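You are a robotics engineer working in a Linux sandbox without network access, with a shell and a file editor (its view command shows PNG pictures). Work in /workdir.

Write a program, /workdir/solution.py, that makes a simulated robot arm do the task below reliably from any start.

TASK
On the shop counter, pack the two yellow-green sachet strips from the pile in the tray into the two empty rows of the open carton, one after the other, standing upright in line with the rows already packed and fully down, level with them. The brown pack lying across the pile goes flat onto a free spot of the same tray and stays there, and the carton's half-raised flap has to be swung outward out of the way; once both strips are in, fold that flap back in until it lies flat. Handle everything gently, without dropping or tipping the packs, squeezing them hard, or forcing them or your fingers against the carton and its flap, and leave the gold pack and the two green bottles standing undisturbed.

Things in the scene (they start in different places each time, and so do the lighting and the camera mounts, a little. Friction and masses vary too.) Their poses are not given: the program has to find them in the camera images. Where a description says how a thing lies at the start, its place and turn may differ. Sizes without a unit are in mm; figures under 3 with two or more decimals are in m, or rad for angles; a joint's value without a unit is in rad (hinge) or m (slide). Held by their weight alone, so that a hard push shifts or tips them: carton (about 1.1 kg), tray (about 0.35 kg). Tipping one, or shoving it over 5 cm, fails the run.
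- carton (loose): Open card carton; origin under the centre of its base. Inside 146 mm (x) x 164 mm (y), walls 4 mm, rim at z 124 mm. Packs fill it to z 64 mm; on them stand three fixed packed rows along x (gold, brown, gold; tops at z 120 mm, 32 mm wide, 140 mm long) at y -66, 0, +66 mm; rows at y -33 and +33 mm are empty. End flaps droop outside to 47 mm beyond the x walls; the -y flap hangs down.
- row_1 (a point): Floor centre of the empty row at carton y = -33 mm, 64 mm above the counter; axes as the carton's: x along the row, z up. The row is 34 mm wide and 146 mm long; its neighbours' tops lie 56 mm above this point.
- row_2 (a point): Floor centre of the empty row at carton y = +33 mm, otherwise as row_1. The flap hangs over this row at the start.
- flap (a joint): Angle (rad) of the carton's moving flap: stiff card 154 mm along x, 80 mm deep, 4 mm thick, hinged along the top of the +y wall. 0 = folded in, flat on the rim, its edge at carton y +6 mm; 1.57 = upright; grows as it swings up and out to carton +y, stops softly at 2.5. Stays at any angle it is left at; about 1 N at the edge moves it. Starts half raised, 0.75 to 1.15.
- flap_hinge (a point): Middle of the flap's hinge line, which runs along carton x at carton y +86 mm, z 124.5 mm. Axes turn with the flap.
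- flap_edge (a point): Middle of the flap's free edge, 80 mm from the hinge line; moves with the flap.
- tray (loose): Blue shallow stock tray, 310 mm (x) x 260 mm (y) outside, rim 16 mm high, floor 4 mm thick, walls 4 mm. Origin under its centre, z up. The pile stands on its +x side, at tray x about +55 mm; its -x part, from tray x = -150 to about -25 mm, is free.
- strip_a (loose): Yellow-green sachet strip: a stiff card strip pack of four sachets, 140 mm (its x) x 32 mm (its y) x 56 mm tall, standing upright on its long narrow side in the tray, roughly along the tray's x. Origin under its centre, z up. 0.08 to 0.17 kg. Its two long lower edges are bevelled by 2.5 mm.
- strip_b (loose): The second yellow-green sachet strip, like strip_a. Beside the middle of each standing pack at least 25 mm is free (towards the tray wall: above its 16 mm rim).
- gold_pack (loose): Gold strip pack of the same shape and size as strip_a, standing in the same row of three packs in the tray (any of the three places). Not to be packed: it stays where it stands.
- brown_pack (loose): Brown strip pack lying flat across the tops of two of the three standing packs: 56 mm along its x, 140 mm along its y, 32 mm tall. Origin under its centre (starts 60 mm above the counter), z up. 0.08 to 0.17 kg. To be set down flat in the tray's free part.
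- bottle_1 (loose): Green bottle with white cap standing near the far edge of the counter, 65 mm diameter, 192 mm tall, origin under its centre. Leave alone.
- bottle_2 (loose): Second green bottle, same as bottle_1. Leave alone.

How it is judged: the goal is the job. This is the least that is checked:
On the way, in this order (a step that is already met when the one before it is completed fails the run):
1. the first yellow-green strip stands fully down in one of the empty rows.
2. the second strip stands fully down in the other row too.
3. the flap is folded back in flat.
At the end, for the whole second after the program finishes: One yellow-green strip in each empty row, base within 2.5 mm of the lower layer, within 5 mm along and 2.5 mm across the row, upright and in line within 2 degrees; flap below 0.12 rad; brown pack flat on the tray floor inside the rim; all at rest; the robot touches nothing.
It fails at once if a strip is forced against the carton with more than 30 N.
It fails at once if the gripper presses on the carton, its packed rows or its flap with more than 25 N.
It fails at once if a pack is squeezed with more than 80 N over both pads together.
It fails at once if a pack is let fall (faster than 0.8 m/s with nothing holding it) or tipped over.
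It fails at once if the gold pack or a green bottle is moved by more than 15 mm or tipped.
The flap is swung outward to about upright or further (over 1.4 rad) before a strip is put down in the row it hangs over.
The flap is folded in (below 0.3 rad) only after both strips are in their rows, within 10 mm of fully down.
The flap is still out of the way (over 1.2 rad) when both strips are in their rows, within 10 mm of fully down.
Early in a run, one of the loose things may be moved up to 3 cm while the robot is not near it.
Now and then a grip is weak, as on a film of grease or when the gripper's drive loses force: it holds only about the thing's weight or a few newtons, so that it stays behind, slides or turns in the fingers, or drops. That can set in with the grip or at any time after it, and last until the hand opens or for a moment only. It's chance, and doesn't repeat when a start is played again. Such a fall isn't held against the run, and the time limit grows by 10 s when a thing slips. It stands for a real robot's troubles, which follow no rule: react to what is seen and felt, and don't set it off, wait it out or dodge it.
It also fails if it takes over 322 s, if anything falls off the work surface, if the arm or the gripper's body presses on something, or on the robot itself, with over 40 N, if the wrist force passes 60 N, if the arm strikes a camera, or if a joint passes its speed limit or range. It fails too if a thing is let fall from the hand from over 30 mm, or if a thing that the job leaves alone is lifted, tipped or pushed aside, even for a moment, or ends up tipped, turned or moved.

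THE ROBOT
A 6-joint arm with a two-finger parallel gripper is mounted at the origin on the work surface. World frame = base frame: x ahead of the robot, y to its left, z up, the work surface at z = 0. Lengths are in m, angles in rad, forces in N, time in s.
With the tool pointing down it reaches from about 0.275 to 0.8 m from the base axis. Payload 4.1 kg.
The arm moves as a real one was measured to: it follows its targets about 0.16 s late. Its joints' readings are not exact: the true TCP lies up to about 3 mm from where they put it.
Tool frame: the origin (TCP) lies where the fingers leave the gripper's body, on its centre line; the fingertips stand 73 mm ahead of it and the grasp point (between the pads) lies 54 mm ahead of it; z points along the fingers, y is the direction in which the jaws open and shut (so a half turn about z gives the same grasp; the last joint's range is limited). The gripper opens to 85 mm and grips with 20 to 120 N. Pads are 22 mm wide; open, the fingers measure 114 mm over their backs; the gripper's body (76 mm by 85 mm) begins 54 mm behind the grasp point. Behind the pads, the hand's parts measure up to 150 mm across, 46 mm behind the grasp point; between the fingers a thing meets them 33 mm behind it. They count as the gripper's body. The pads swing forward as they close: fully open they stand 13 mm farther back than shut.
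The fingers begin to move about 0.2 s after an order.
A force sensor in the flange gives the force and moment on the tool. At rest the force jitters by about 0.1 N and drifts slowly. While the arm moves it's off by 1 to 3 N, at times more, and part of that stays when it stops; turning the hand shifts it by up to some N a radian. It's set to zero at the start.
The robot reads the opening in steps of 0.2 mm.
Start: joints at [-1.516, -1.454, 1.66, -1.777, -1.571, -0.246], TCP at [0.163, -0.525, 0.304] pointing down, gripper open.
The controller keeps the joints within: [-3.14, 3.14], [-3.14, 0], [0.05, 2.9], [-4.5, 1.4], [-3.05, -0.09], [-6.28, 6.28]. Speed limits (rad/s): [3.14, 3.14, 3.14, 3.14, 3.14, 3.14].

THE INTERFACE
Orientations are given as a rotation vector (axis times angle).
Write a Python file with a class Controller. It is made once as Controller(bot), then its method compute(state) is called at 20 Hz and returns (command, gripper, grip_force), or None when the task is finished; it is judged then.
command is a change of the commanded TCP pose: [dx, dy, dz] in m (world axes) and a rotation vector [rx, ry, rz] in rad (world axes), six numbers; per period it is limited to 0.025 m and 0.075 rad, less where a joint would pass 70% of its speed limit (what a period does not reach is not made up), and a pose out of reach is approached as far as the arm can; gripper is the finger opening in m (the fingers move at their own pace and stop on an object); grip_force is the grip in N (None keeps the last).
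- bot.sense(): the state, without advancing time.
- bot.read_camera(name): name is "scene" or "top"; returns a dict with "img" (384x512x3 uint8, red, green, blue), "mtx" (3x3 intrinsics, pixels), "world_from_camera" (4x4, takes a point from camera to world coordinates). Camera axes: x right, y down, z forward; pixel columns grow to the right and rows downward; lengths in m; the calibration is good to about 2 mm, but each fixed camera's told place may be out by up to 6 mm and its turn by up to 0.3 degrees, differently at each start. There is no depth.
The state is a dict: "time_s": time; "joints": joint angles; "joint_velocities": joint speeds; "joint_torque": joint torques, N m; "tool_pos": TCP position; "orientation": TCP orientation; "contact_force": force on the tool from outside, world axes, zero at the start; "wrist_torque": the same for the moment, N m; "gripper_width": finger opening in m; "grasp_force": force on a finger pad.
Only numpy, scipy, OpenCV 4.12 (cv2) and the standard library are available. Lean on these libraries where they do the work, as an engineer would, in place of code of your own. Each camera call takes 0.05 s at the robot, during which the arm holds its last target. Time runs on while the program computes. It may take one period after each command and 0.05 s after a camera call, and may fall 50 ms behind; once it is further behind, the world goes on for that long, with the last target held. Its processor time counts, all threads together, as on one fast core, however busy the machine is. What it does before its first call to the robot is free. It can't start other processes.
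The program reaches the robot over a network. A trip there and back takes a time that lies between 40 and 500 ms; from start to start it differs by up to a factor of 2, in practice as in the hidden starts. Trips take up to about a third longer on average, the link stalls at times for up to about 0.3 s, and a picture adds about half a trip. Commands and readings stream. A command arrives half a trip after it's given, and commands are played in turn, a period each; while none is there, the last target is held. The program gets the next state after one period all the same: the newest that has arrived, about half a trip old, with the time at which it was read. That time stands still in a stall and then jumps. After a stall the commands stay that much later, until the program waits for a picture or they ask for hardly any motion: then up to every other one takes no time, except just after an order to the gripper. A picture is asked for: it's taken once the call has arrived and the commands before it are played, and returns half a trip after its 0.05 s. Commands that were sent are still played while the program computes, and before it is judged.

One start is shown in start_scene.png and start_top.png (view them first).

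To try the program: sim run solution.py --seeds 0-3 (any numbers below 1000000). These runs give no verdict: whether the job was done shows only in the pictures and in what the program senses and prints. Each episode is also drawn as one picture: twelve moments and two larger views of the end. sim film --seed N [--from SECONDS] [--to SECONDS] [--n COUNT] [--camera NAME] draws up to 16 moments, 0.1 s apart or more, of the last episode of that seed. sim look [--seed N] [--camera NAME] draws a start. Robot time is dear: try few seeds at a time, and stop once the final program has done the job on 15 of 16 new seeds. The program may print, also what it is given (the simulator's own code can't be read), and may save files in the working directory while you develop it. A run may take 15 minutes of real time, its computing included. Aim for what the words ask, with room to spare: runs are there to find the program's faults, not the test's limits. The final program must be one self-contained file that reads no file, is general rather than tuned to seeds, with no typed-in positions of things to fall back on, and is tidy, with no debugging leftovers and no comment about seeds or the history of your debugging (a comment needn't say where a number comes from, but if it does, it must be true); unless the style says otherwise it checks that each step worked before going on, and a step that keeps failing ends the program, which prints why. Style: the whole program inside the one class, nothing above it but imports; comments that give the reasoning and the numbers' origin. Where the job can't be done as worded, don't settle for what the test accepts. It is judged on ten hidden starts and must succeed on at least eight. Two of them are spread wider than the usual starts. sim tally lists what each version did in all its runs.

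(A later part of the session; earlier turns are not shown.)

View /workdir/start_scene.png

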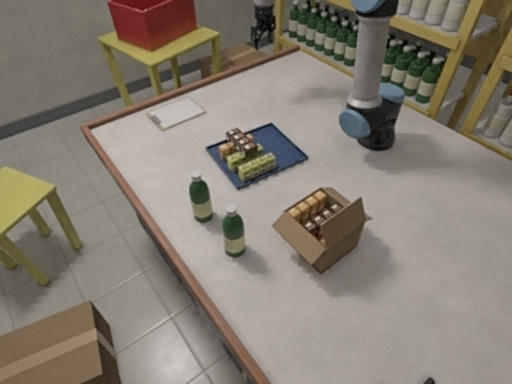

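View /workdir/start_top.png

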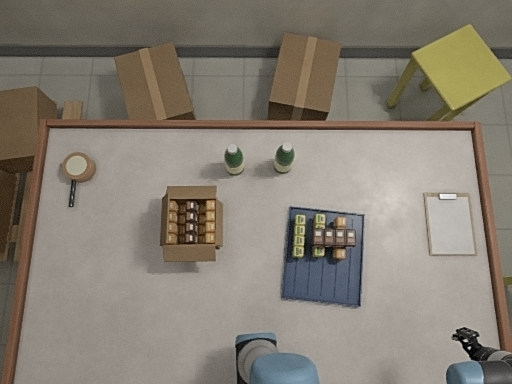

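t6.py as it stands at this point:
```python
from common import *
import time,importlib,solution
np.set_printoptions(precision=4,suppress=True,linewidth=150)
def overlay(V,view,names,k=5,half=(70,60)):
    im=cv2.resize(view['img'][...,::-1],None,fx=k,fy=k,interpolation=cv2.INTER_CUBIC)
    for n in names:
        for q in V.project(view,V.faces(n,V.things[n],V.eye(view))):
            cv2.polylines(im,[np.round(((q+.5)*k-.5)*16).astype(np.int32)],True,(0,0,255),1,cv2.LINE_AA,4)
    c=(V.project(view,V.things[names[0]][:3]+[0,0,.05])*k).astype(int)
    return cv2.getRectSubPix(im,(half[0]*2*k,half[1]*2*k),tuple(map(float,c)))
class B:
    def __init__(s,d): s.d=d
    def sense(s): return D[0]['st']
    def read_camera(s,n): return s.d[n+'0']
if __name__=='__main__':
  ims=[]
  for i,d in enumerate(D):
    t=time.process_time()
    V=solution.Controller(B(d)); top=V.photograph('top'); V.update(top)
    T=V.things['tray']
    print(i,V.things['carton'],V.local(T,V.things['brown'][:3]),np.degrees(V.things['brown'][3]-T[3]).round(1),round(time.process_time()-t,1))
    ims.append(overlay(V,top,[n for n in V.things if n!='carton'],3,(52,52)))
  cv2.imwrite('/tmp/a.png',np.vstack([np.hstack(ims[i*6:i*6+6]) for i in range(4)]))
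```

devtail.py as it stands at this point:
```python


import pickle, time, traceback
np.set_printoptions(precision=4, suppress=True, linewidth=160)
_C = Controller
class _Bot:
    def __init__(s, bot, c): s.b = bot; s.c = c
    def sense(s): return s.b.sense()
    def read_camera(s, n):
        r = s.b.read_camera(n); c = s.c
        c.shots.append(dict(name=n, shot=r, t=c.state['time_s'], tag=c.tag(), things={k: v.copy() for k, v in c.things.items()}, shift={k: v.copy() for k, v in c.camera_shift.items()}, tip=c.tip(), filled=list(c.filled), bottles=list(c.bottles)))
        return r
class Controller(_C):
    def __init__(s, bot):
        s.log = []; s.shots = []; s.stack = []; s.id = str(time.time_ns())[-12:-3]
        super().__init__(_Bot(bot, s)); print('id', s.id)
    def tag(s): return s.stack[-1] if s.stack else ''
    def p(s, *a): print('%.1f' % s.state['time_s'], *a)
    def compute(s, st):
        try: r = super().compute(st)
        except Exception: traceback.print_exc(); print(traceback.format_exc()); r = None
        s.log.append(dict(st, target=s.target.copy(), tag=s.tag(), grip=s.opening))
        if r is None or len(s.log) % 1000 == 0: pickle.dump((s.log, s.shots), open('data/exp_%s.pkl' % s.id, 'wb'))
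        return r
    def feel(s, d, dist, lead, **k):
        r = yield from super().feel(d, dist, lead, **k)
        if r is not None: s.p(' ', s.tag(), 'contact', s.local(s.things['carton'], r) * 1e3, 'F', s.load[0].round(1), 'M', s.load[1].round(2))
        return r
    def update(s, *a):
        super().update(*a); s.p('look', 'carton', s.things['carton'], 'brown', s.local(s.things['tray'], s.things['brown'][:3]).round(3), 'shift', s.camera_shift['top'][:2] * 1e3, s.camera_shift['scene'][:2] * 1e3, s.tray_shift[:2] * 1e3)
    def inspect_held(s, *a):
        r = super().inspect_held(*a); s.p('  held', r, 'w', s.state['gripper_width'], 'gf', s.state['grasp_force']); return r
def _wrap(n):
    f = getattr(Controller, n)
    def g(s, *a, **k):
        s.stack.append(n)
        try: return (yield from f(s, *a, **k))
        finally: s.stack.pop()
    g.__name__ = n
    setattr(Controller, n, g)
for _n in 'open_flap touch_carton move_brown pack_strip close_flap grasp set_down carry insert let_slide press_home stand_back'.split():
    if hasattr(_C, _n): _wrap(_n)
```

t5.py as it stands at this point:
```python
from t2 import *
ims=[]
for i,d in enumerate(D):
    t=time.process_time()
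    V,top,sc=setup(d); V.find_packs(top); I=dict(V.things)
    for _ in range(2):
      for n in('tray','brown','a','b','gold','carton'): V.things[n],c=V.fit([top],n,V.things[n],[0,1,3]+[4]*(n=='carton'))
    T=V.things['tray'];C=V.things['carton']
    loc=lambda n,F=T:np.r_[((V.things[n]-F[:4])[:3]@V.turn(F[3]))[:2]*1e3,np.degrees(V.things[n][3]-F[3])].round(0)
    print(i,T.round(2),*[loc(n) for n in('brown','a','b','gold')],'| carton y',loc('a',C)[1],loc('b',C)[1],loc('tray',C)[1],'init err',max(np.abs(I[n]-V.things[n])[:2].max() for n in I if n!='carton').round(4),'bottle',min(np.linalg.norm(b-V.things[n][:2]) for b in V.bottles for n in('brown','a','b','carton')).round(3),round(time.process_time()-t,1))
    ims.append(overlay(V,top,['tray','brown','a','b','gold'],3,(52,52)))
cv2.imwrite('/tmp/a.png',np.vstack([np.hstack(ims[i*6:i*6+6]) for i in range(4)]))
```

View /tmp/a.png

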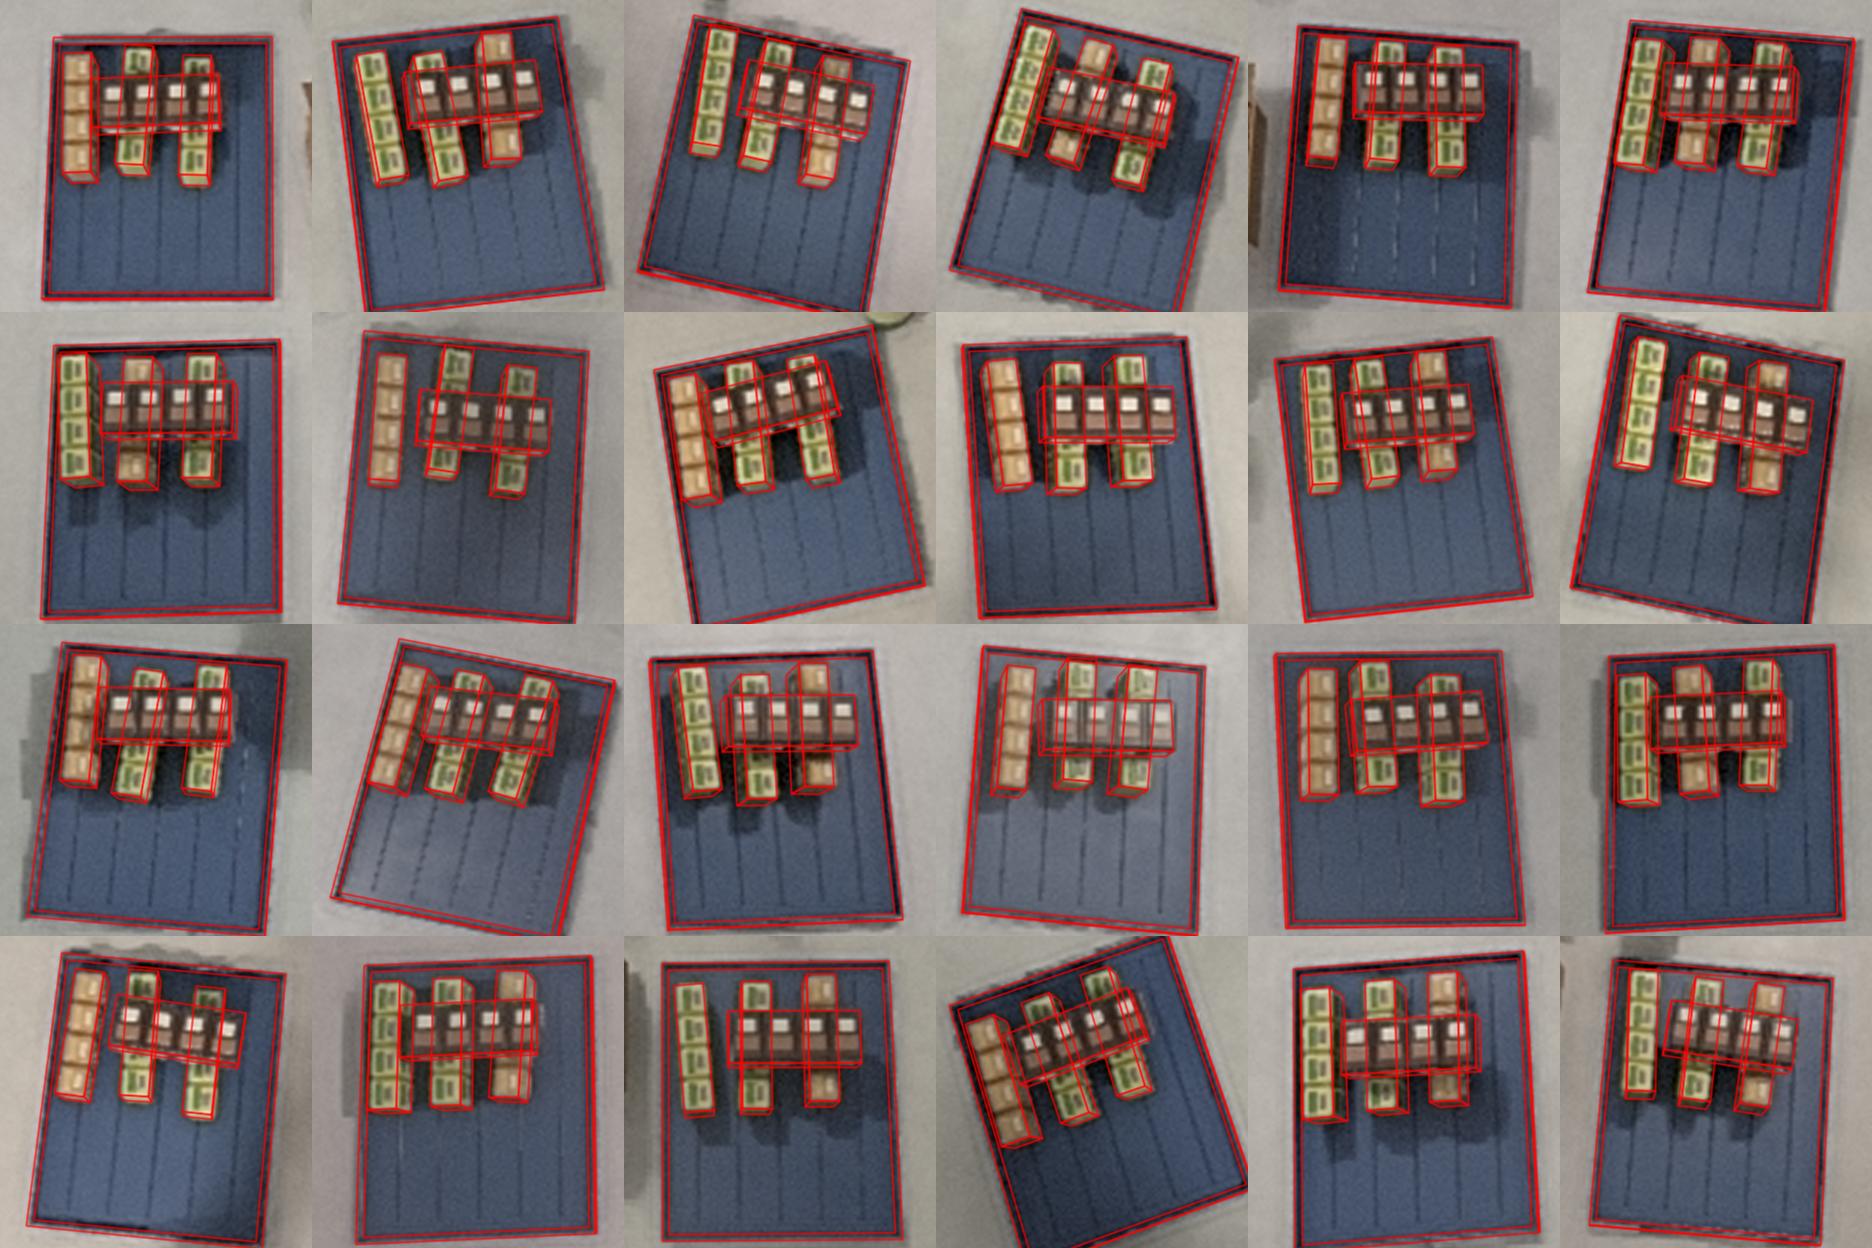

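```bash
cd /workdir; cat > run.sh <<'E'
cat solution.py devtail.py > dev.py; sim run dev.py --seeds $1
E
time sh run.sh 2-3
```

```text
seed 2: ran (166.44 s, 4.69 s of it while the program computed)
  peaks (forces smoothed over 0.04 s; joint_speed as a share of its limit): {'wrist_N': 39.39, 'joint_speed': 0.52}
  printed:
    id 808965536
    0.0 look carton [ 0.5656  0.1175  0.     -0.1685  0.9954] brown [ 0.069 -0.007  0.06 ] shift [0. 0.] [0. 0.] [0. 0.]
    4.0 look carton [ 0.5783  0.13    0.     -0.165   1.0014] brown [ 0.066 -0.004  0.06 ] shift [-2.0002  2.5528] [ 3.0003 -3.8292] [0. 0.]
    17.6 look carton [ 0.5784  0.1296  0.     -0.1682  2.1149] brown [ 0.067 -0.004  0.06 ] shift [-2.0002  2.5528] [ 3.0003 -3.8292] [0. 0.]
    27.6   touch_carton contact [  0.       0.     118.2339] F [-6.9 -0.9 11.8] M [-0.15  1.78  0.  ]
    41.4   touch_carton contact [-64.8446   0.     114.    ] F [ 3.5 -0.  -1.4] M [ 0.06 -0.91  0.09]
    47.0   touch_carton contact [  0.       5.3522 113.2072] F [-1.2 -4.5  0. ] M [-1.12  0.3   0.01]
    50.8 look carton [ 0.5751  0.1264  0.     -0.1713  2.1149] brown [ 0.066 -0.004  0.06 ] shift [-4.4835 -0.8287] [ 0.752  -8.0462] [0. 0.]
    73.2   set_down contact [ -65.746  -271.2518   18.4578] F [-8.3  5.3 39.3] M [ 1.58  3.15 -0.03]
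    79.7 look carton [ 0.5751  0.1265  0.     -0.1703  2.1166] brown [-0.098 -0.005  0.004] shift [-4.4835 -0.8287] [ 0.752  -8.0462] [0. 0.]
    93.7   held (array([-0.0024,  0.    ,  0.0023]), np.float64(0.09476328376349784)) w 0.031155 gf 30.42340636253357
    119.4   press_home contact [  0.     -33.     119.9971] F [-7.4  0.3 17.9] M [ 0.02  2.03 -0.  ]
    123.0 look carton [ 0.5751  0.1262  0.     -0.1698  2.1181] brown [-0.1   -0.004  0.004] shift [-4.4835 -0.8287] [ 0.752  -8.0462] [ 1.2204 -0.2175]
    138.7   held (array([0.0015, 0.    , 0.0031]), np.float64(0.09541150566596628)) w 0.031155 gf 30.366883277893066
    144.2   insert contact [  0.      33.     162.4218] F [ 1.6 -0.5  6.4] M [-0.08 -0.1   0.01]
    149.4   insert contact [ -0.    31.8  162.48] F [ 1.9 -0.5  6.7] M [-0.1  -0.11  0.01]
    154.4   insert contact [ -0.      30.6    162.5682] F [ 1.2 -0.1  6.7] M [-0.07 -0.05  0.02]
    159.5   insert contact [ -0.      31.8    162.4735] F [ 2.  -0.8  6.6] M [-0.09 -0.1   0.02]
    164.6   insert contact [ -0.      30.6    162.5645] F [ 1.6 -0.2  7. ] M [-0.08 -0.03  0.03]
    Giving up: the strip does not go into its row
seed 3: ran (164.78 s, 4.6 s of it while the program computed)
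  peaks (forces smoothed over 0.04 s; joint_speed as a share of its limit): {'wrist_N': 42.66, 'joint_speed': 0.63}
  printed:
    id 809061924
    0.0 look carton [ 0.5834 -0.2568  0.      0.0356  0.9135] brown [ 0.053 -0.004  0.06 ] shift [0. 0.] [0. 0.] [0. 0.]
    3.4 look carton [ 0.605  -0.2644  0.      0.0344  0.9042] brown [ 0.054 -0.003  0.06 ] shift [0.7169 1.7487] [-1.0754 -2.6231] [0. 0.]
    17.3 look carton [ 0.6051 -0.2643  0.      0.0341  1.9914] brown [ 0.054 -0.007  0.06 ] shift [0.7169 1.7487] [-1.0754 -2.6231] [0. 0.]
    27.6   touch_carton contact [  0.       0.     118.0551] F [-4.2  2.2  8.6] M [0.65 1.18 0.  ]
    41.5   touch_carton contact [-64.7743  -0.     114.    ] F [ 3.4  0.4 -0.8] M [ 0.17 -0.93  0.04]
    49.6   touch_carton contact [ -0.      10.8741 113.2072] F [ 1.2 -3.9 -1. ] M [-0.92 -0.1   0.  ]
    53.5 look carton [ 0.6022 -0.2626  0.      0.0282  1.9851] brown [ 0.053 -0.007  0.06 ] shift [-1.123   1.7056] [-2.6823 -1.8314] [0. 0.]
    76.0   set_down contact [-169.446   453.6007   18.3805] F [-10.   -2.2  42.6] M [-0.4   3.59 -0.01]
    82.4 look carton [ 0.6022 -0.2626  0.      0.0282  1.9887] brown [-0.101 -0.007  0.004] shift [-1.123   1.7056] [-2.6823 -1.8314] [0. 0.]
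    100.7   held (array([-0.0007,  0.    ,  0.0152]), np.float64(-0.020883103719444022)) w 0.03131 gf 30.391080379486084
    127.2   press_home contact [  0.     -33.     119.9019] F [-5.   2.1 13.8] M [ 0.66  1.35 -0.  ]
    130.8 look carton [ 0.6013 -0.2374  0.      0.0353  2.3623] brown [-0.1   -0.006  0.004] shift [-1.123   1.7056] [-2.6823 -1.8314] [ 2.3847 -0.3216]
    149.7   held (array([-0.0042,  0.    ,  0.0085]), np.float64(0.018028768918638607)) w 0.03131 gf 30.213879346847534
    152.8   insert contact [  0.      33.     170.6711] F [-6.3  2.4 14.8] M [0.89 1.7  0.04]
    155.3   insert contact [ -0.    34.2  170.68] F [-6.   2.5 15.4] M [0.95 1.7  0.05]
    157.9   insert contact [ -0.      35.4    170.6666] F [-6.3  2.7 15.5] M [0.96 1.73 0.05]
    160.4   insert contact [ -0.      36.6    170.6871] F [-6.2  2.4 15.5] M [0.93 1.71 0.04]
    162.8   insert contact [ -0.      37.8    170.6849] F [-6.1  2.6 15.4] M [0.96 1.73 0.03]
    Giving up: the strip does not go into its row
seed 2 drawn, picture: /workdir/pics/film_27_2.png
seed 3 drawn, picture: /workdir/pics/film_27_3.png
2 run

real	3m57.911s
user	0m0.056s
sys	0m0.004s
```

```bash
cd /workdir; cat > shots.py <<'E'
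from t6 import *
import sys
def load(id): return pickle.load(open('data/exp_%s.pkl'%id,'rb'))
def ctl(s):
    V=solution.Controller(B({s['name']+'0':s['shot']})); V.things={k:v.copy() for k,v in s['things'].items()}; V.camera_shift={k:v.copy() for k,v in s['shift'].items()}; V.filled=s['filled']; V.bottles=s['bottles']
    return V,V.photograph(s['name'])
if __name__=='__main__':
  ims=[]
  for id in sys.argv[1:]:
    for s in load(id)[1]:
        if s['t']<70: continue
        V,v=ctl(s)
        if s['name']=='top':
            V.update(v); im=overlay(V,v,['carton'],4,(55,55))
        else:
            V.things['held']=np.r_[s['tip']-[0,0,.042],V.things['carton'][3]]; im=overlay(V,v,['held'],8,(28,28))[:440,:440]
        cv2.putText(im,'%s %.0f'%(id,s['t']),(5,15),0,.5,(0,0,0)); ims.append(im)
  while len(ims)%4: ims.append(ims[0]*0)
  cv2.imwrite('/tmp/a.png',np.vstack([np.hstack(ims[i:i+4]) for i in range(0,len(ims),4)]))
E
python3 shots.py 808965536 809061924; python3 plot.py 80 125 data/exp_808965536.pkl
```

View /tmp/a.png

View /tmp/p.png

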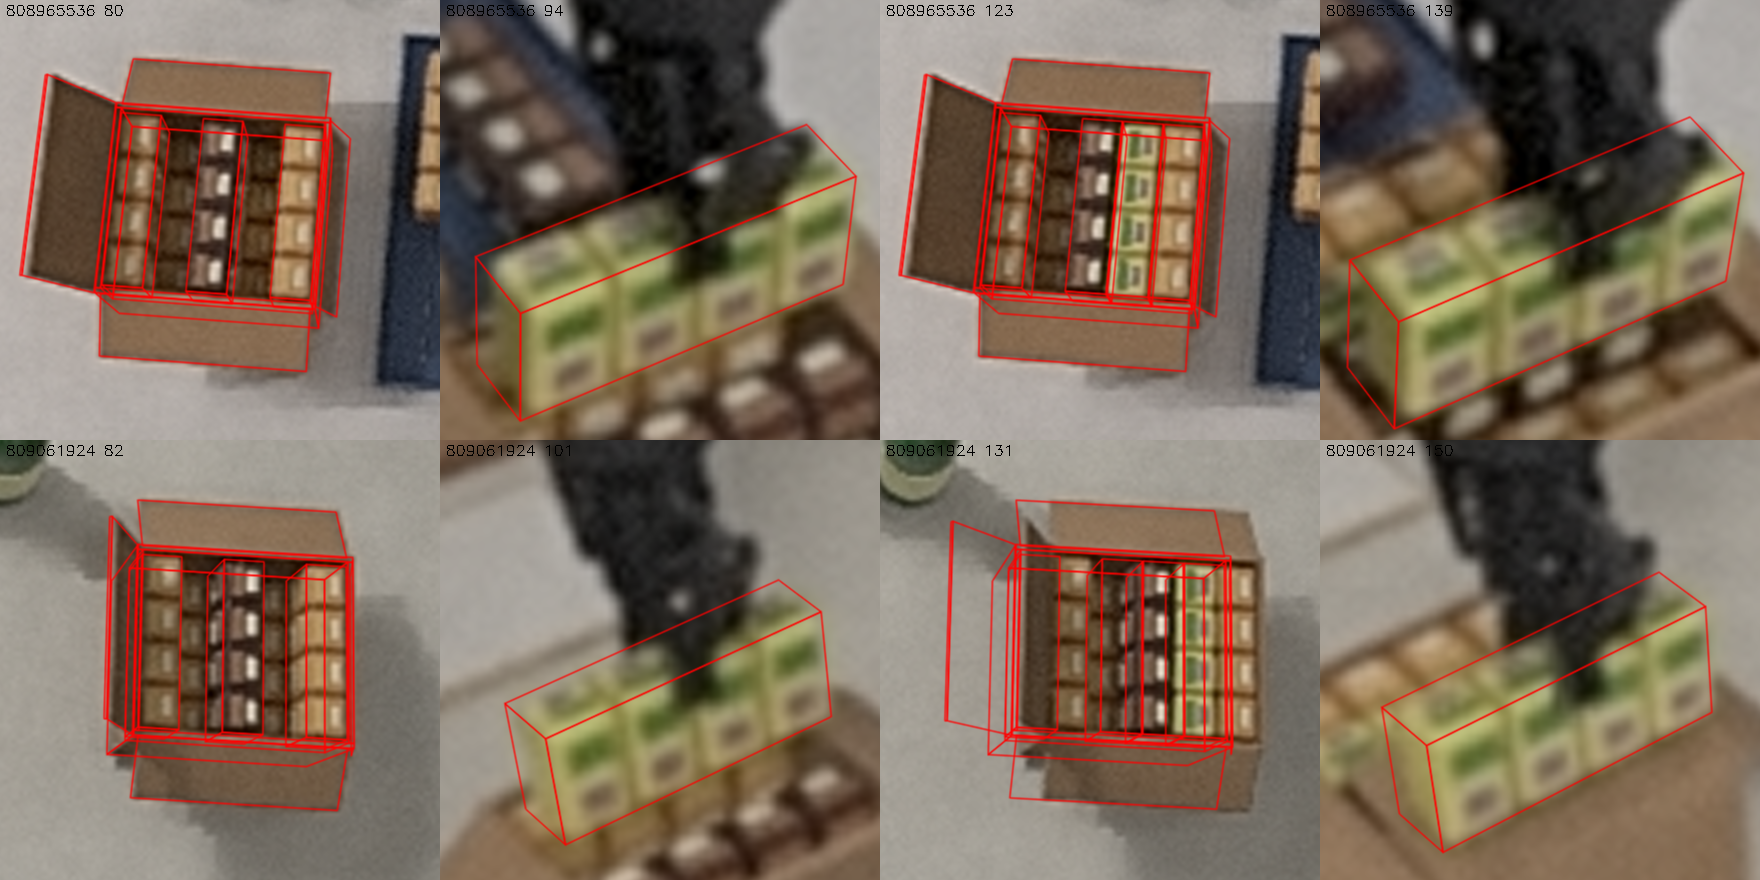

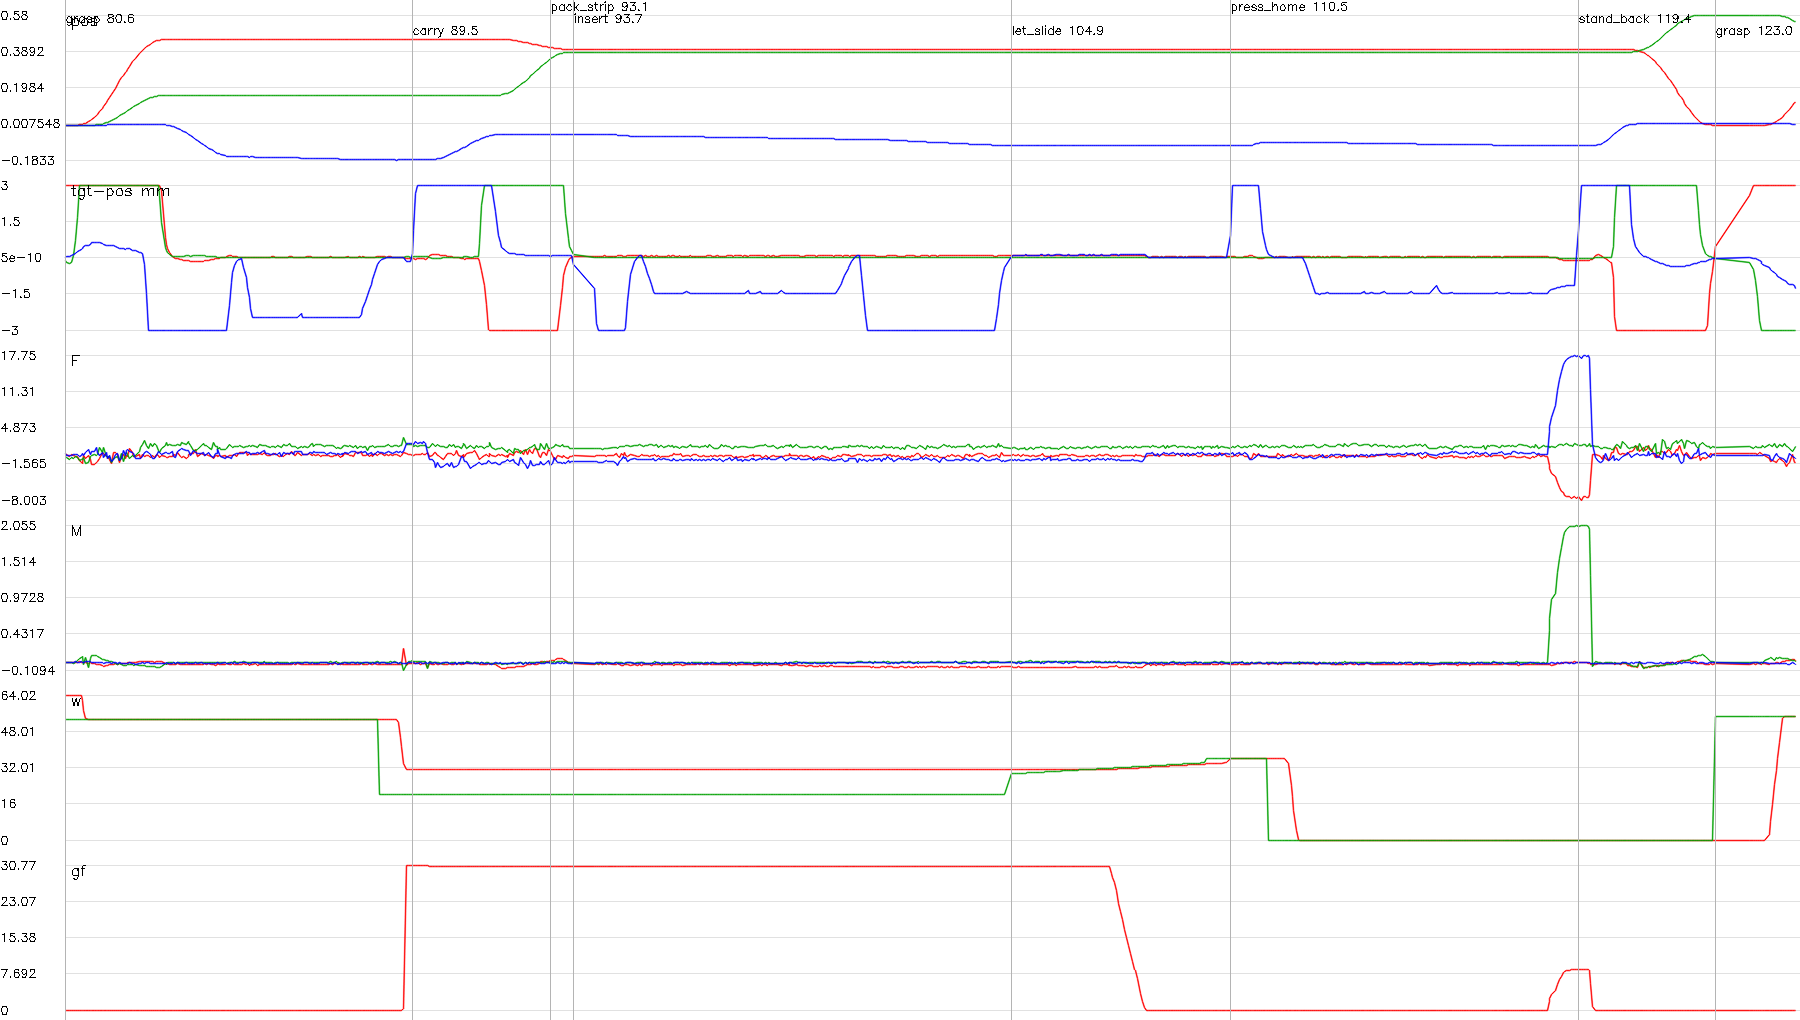

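```bash
cd /workdir; python3 - <<'E'
from shots import *
log,sh=load('808965536')
for l in log:
    if 142.3<l['time_s']<144.4 or 107.2<l['time_s']<108.6: print('%.2f'%l['time_s'],(l['tool_pos']*1e3).round(2),(l['target'][2]*1e3).round(2),l['contact_force'].round(1),l['wrist_torque'].round(2),round(l['grasp_force'],2),round(l['grip']*1e3,2),l['gripper_width'])
ims=[]
for id in('808965536','809061924'):
  for s in load(id)[1]:
    if s['name']=='top' and s['t']>70:
        V,v=ctl(s); V.update(v); ims.append(overlay(V,v,[n for n in V.things if n!='carton'],9,(52,52)))
cv2.imwrite('/tmp/a.png',np.vstack([np.hstack(ims[:2]),np.hstack(ims[2:])]))
E
```

View /tmp/a.png

```text
107.21 [569.42  93.94 191.06] 191.16 [-0.1  1.5 -0.8] [-0.07  0.01  0.01] 30.43 31.46 0.031155
107.25 [569.42  93.96 191.06] 191.16 [-0.2  1.6 -0.7] [-0.07  0.01  0.  ] 30.43 31.51 0.031155
107.30 [569.43  93.94 191.06] 191.16 [ 0.1  1.4 -1. ] [-0.08  0.01  0.  ] 30.43 31.56 0.031155
107.36 [569.42  93.94 191.06] 191.16 [ 0.1  1.5 -0.7] [-0.07  0.    0.  ] 30.43 31.61 0.031155
107.41 [569.42  93.94 191.06] 191.16 [-0.2  1.1 -0.8] [-0.06  0.02  0.  ] 30.43 31.66 0.031155
107.46 [569.42  93.94 191.06] 191.16 [-0.3  1.2 -0.6] [-0.06  0.01 -0.  ] 29.04 31.71 0.03131
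107.49 [569.42  93.94 191.05] 191.16 [-0.1  1.4 -0.8] [-0.06 -0.   -0.  ] 28.11 31.76 0.03131
107.53 [569.42  93.95 191.06] 191.16 [-0.3  1.3 -0.8] [-0.06  0.02  0.  ] 27.11 31.81 0.03131
107.58 [569.42  93.94 191.05] 191.16 [-0.   1.3 -0.9] [-0.05  0.    0.  ] 25.41 31.86 0.03131
107.65 [569.42  93.96 191.06] 191.16 [-0.3  1.5 -0.9] [-0.07  0.    0.01] 22.52 31.91 0.031465
107.70 [569.42  93.94 191.05] 191.16 [-0.3  1.4 -1.1] [-0.07  0.01  0.  ] 20.81 31.96 0.031465
107.75 [569.42  93.93 191.05] 191.16 [-0.2  1.2 -1. ] [-0.06  0.01  0.  ] 19.11 32.01 0.031465
107.81 [569.42  93.94 191.05] 191.16 [-0.2  1.4 -0.9] [-0.06  0.    0.  ] 17.14 32.06 0.03162
107.86 [569.41  93.94 191.04] 191.16 [-0.   1.4 -1. ] [-0.07  0.01  0.  ] 15.43 32.11 0.03162
107.91 [569.43  93.95 191.05] 191.16 [-0.1  1.3 -1. ] [-0.05 -0.01 -0.  ] 13.72 32.16 0.03162
107.96 [569.42  93.95 191.06] 191.16 [-0.1  1.4 -1. ] [-0.07  0.   -0.01] 12.01 32.21 0.03162
108.01 [569.42  93.94 191.05] 191.16 [-0.2  1.2 -0.9] [-0.07 -0.    0.  ] 10.3 32.26 0.031775
108.06 [569.42  93.94 191.05] 191.16 [-0.3  1.5 -0.9] [-0.07 -0.01 -0.  ] 8.59 32.31 0.031775
108.08 [569.42  93.95 191.05] 191.16 [ 0.   1.5 -1.1] [-0.06 -0.01 -0.  ] 8.34 32.36 0.031775
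108.13 [569.43  93.93 191.05] 191.16 [-0.1  1.4 -0.9] [-0.07  0.   -0.01] 6.63 32.41 0.031775
108.21 [569.42  93.94 191.05] 191.16 [-0.2  1.3 -1.2] [-0.07 -0.   -0.01] 3.5 32.46 0.03193
108.26 [569.42  93.94 191.04] 191.16 [-0.2  1.5 -1.1] [-0.07  0.01 -0.  ] 1.9 32.51 0.03193
108.31 [569.42  93.94 191.05] 191.16 [-0.2  1.5 -0.7] [-0.05  0.01 -0.  ] 0.58 32.56 0.03193
108.36 [569.45  93.95 191.09] 191.16 [-0.2  1.6  0.2] [-0.03 -0.   -0.01] 0.0 32.61 0.032085
108.41 [569.49  93.93 191.16] 191.16 [-0.1  1.5  0.2] [-0.02 -0.02 -0.01] 0.0 32.66 0.032085
108.47 [569.48  93.95 191.17] 191.16 [-0.   1.4  0.2] [-0.03 -0.01  0.01] 0.0 32.71 0.032085
108.52 [569.47  93.96 191.17] 191.16 [-0.   1.6  0.4] [-0.03  0.   -0.01] 0.0 32.76 0.03224
108.56 [569.47  93.95 191.16] 191.16 [ 0.1  1.5 -0. ] [-0.02 -0.    0.  ] 0.0 32.81 0.03224
142.33 [580.56 158.74 236.32] 234.82 [-0.1  1.6 -1.3] [-0.03 -0.    0.  ] 30.37 20.0 0.031155
142.38 [580.56 158.75 236.2 ] 234.7 [ 0.1  1.1 -0.9] [-0.02 -0.   -0.02] 30.37 20.0 0.031155
142.41 [580.57 158.74 236.14] 234.64 [ 0.1  1.2 -1. ] [-0.04 -0.01 -0.01] 30.37 20.0 0.031155
142.46 [580.57 158.74 236.04] 234.54 [-0.   1.3 -1.5] [-0.02  0.   -0.01] 30.37 20.0 0.031155
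142.53 [580.57 158.74 235.84] 234.34 [ 0.1  1.5 -1.2] [-0.03  0.    0.01] 30.37 20.0 0.031155
142.59 [580.57 158.74 235.68] 234.18 [ 0.1  1.1 -1.1] [-0.03  0.   -0.01] 30.37 20.0 0.031155
142.64 [580.57 158.74 235.5 ] 234.0 [ 0.1  1.1 -0.8] [-0.03 -0.01 -0.01] 30.37 20.0 0.031155
142.70 [580.57 158.74 235.28] 233.78 [-0.   1.1 -0.7] [-0.03 -0.01 -0.  ] 30.37 20.0 0.031155
142.75 [580.57 158.74 235.11] 233.61 [ 0.2  1.3 -0.8] [-0.04 -0.01 -0.  ] 30.37 20.0 0.031155
142.80 [580.57 158.74 234.93] 233.43 [ 0.3  1.6 -1.2] [-0.03 -0.   -0.  ] 30.37 20.0 0.031155
142.85 [580.57 158.74 234.76] 233.26 [ 0.2  1.3 -1. ] [-0.02 -0.01 -0.01] 30.37 20.0 0.031155
142.85 [580.57 158.74 234.76] 233.26 [ 0.2  1.3 -1. ] [-0.02 -0.01 -0.01] 30.37 20.0 0.031155
142.88 [580.57 158.74 234.66] 233.16 [ 0.4  1.2 -1.1] [-0.03 -0.   -0.  ] 30.37 20.0 0.031155
142.93 [580.57 158.74 234.51] 233.01 [-0.2  1.6 -1.1] [-0.04 -0.01 -0.  ] 30.37 20.0 0.031155
143.04 [580.57 158.74 234.16] 232.76 [-0.1  1.5 -0.8] [-0.02 -0.01 -0.01] 30.37 20.0 0.031155
143.09 [580.58 158.74 233.99] 232.51 [ 0.2  1.2 -0.8] [-0.03 -0.01  0.  ] 30.37 20.0 0.031155
143.15 [580.59 158.73 233.81] 232.31 [ 0.1  1.5 -0. ] [-0.04 -0.03  0.01] 30.42 20.0 0.031155
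143.20 [580.62 158.74 233.67] 232.17 [0.2 1.2 0.4] [-0.04 -0.03 -0.01] 30.49 20.0 0.031155
143.22 [580.63 158.73 233.62] 232.12 [0.4 1.2 0.7] [-0.05 -0.04 -0.01] 30.52 20.0 0.031155
143.25 [580.64 158.74 233.55] 232.05 [0.3 1.3 0.8] [-0.06 -0.05 -0.  ] 30.55 20.0 0.031155
143.30 [580.66 158.71 233.47] 231.97 [0.3 1.4 1.1] [-0.05 -0.04 -0.01] 30.59 20.0 0.031155
143.40 [580.68 158.73 233.31] 231.97 [0.4 1.3 1.8] [-0.06 -0.05 -0.  ] 30.67 20.0 0.031155
143.43 [580.7  158.72 233.24] 231.97 [1.1 1.6 1.7] [-0.07 -0.06 -0.  ] 30.71 20.0 0.031155
143.48 [580.72 158.71 233.1 ] 231.97 [0.9 1.2 2.7] [-0.09 -0.08 -0.  ] 30.78 20.0 0.031155
143.53 [580.76 158.71 232.97] 231.97 [0.9 0.7 3.6] [-0.1 -0.1 -0. ] 30.85 20.0 0.031155
143.58 [580.79 158.71 232.84] 231.97 [1.4 1.  3.9] [-0.09 -0.11  0.  ] 30.92 20.0 0.031155
143.65 [580.81 158.69 232.7 ] 231.97 [1.3 1.3 4.7] [-0.1  -0.1   0.01] 30.98 20.0 0.031155
143.70 [580.82 158.69 232.64] 231.97 [1.5 1.  4.4] [-0.1  -0.1   0.01] 31.01 20.0 0.031155
143.73 [580.83 158.69 232.6 ] 231.97 [1.1 0.8 4.6] [-0.1 -0.1  0. ] 31.03 20.0 0.031155
143.78 [580.83 158.69 232.56] 231.97 [1.2 1.  5.1] [-0.1  -0.11  0.  ] 31.06 20.0 0.031155
143.84 [580.84 158.69 232.52] 231.97 [1.5 0.7 4.9] [-0.1 -0.1  0. ] 31.07 20.0 0.031155
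143.88 [580.85 158.69 232.52] 231.97 [1.5 0.8 5.3] [-0.11 -0.1   0.01] 31.08 20.0 0.031155
143.93 [580.85 158.69 232.5 ] 231.97 [1.7 1.1 5.4] [-0.11 -0.09  0.  ] 31.08 20.0 0.031155
144.00 [580.85 158.68 232.49] 231.97 [1.4 0.9 5.5] [-0.11 -0.11 -0.  ] 31.08 20.0 0.031155
144.05 [580.85 158.68 232.51] 231.97 [1.3 1.2 5.2] [-0.09 -0.1   0.  ] 31.08 20.0 0.031155
144.07 [580.85 158.69 232.49] 231.97 [1.7 0.8 4.9] [-0.1  -0.09  0.  ] 31.08 20.0 0.031155
144.12 [580.85 158.68 232.48] 232.58 [1.4 1.  5.3] [-0.11 -0.09  0.01] 31.08 20.0 0.031155
144.19 [580.85 158.68 232.48] 233.05 [1.6 0.8 5.2] [-0.11 -0.09  0.01] 31.09 20.0 0.031155
144.24 [580.85 158.69 232.49] 234.08 [1.4 0.8 5.1] [-0.11 -0.09 -0.01] 31.09 20.0 0.031155
144.28 [580.85 158.68 232.48] 235.12 [1.5 1.2 5.3] [-0.11 -0.11  0.01] 31.09 20.0 0.031155
144.33 [580.84 158.68 232.49] 235.58 [1.2 1.  5.2] [-0.11 -0.1   0.  ] 31.09 20.0 0.031155
```

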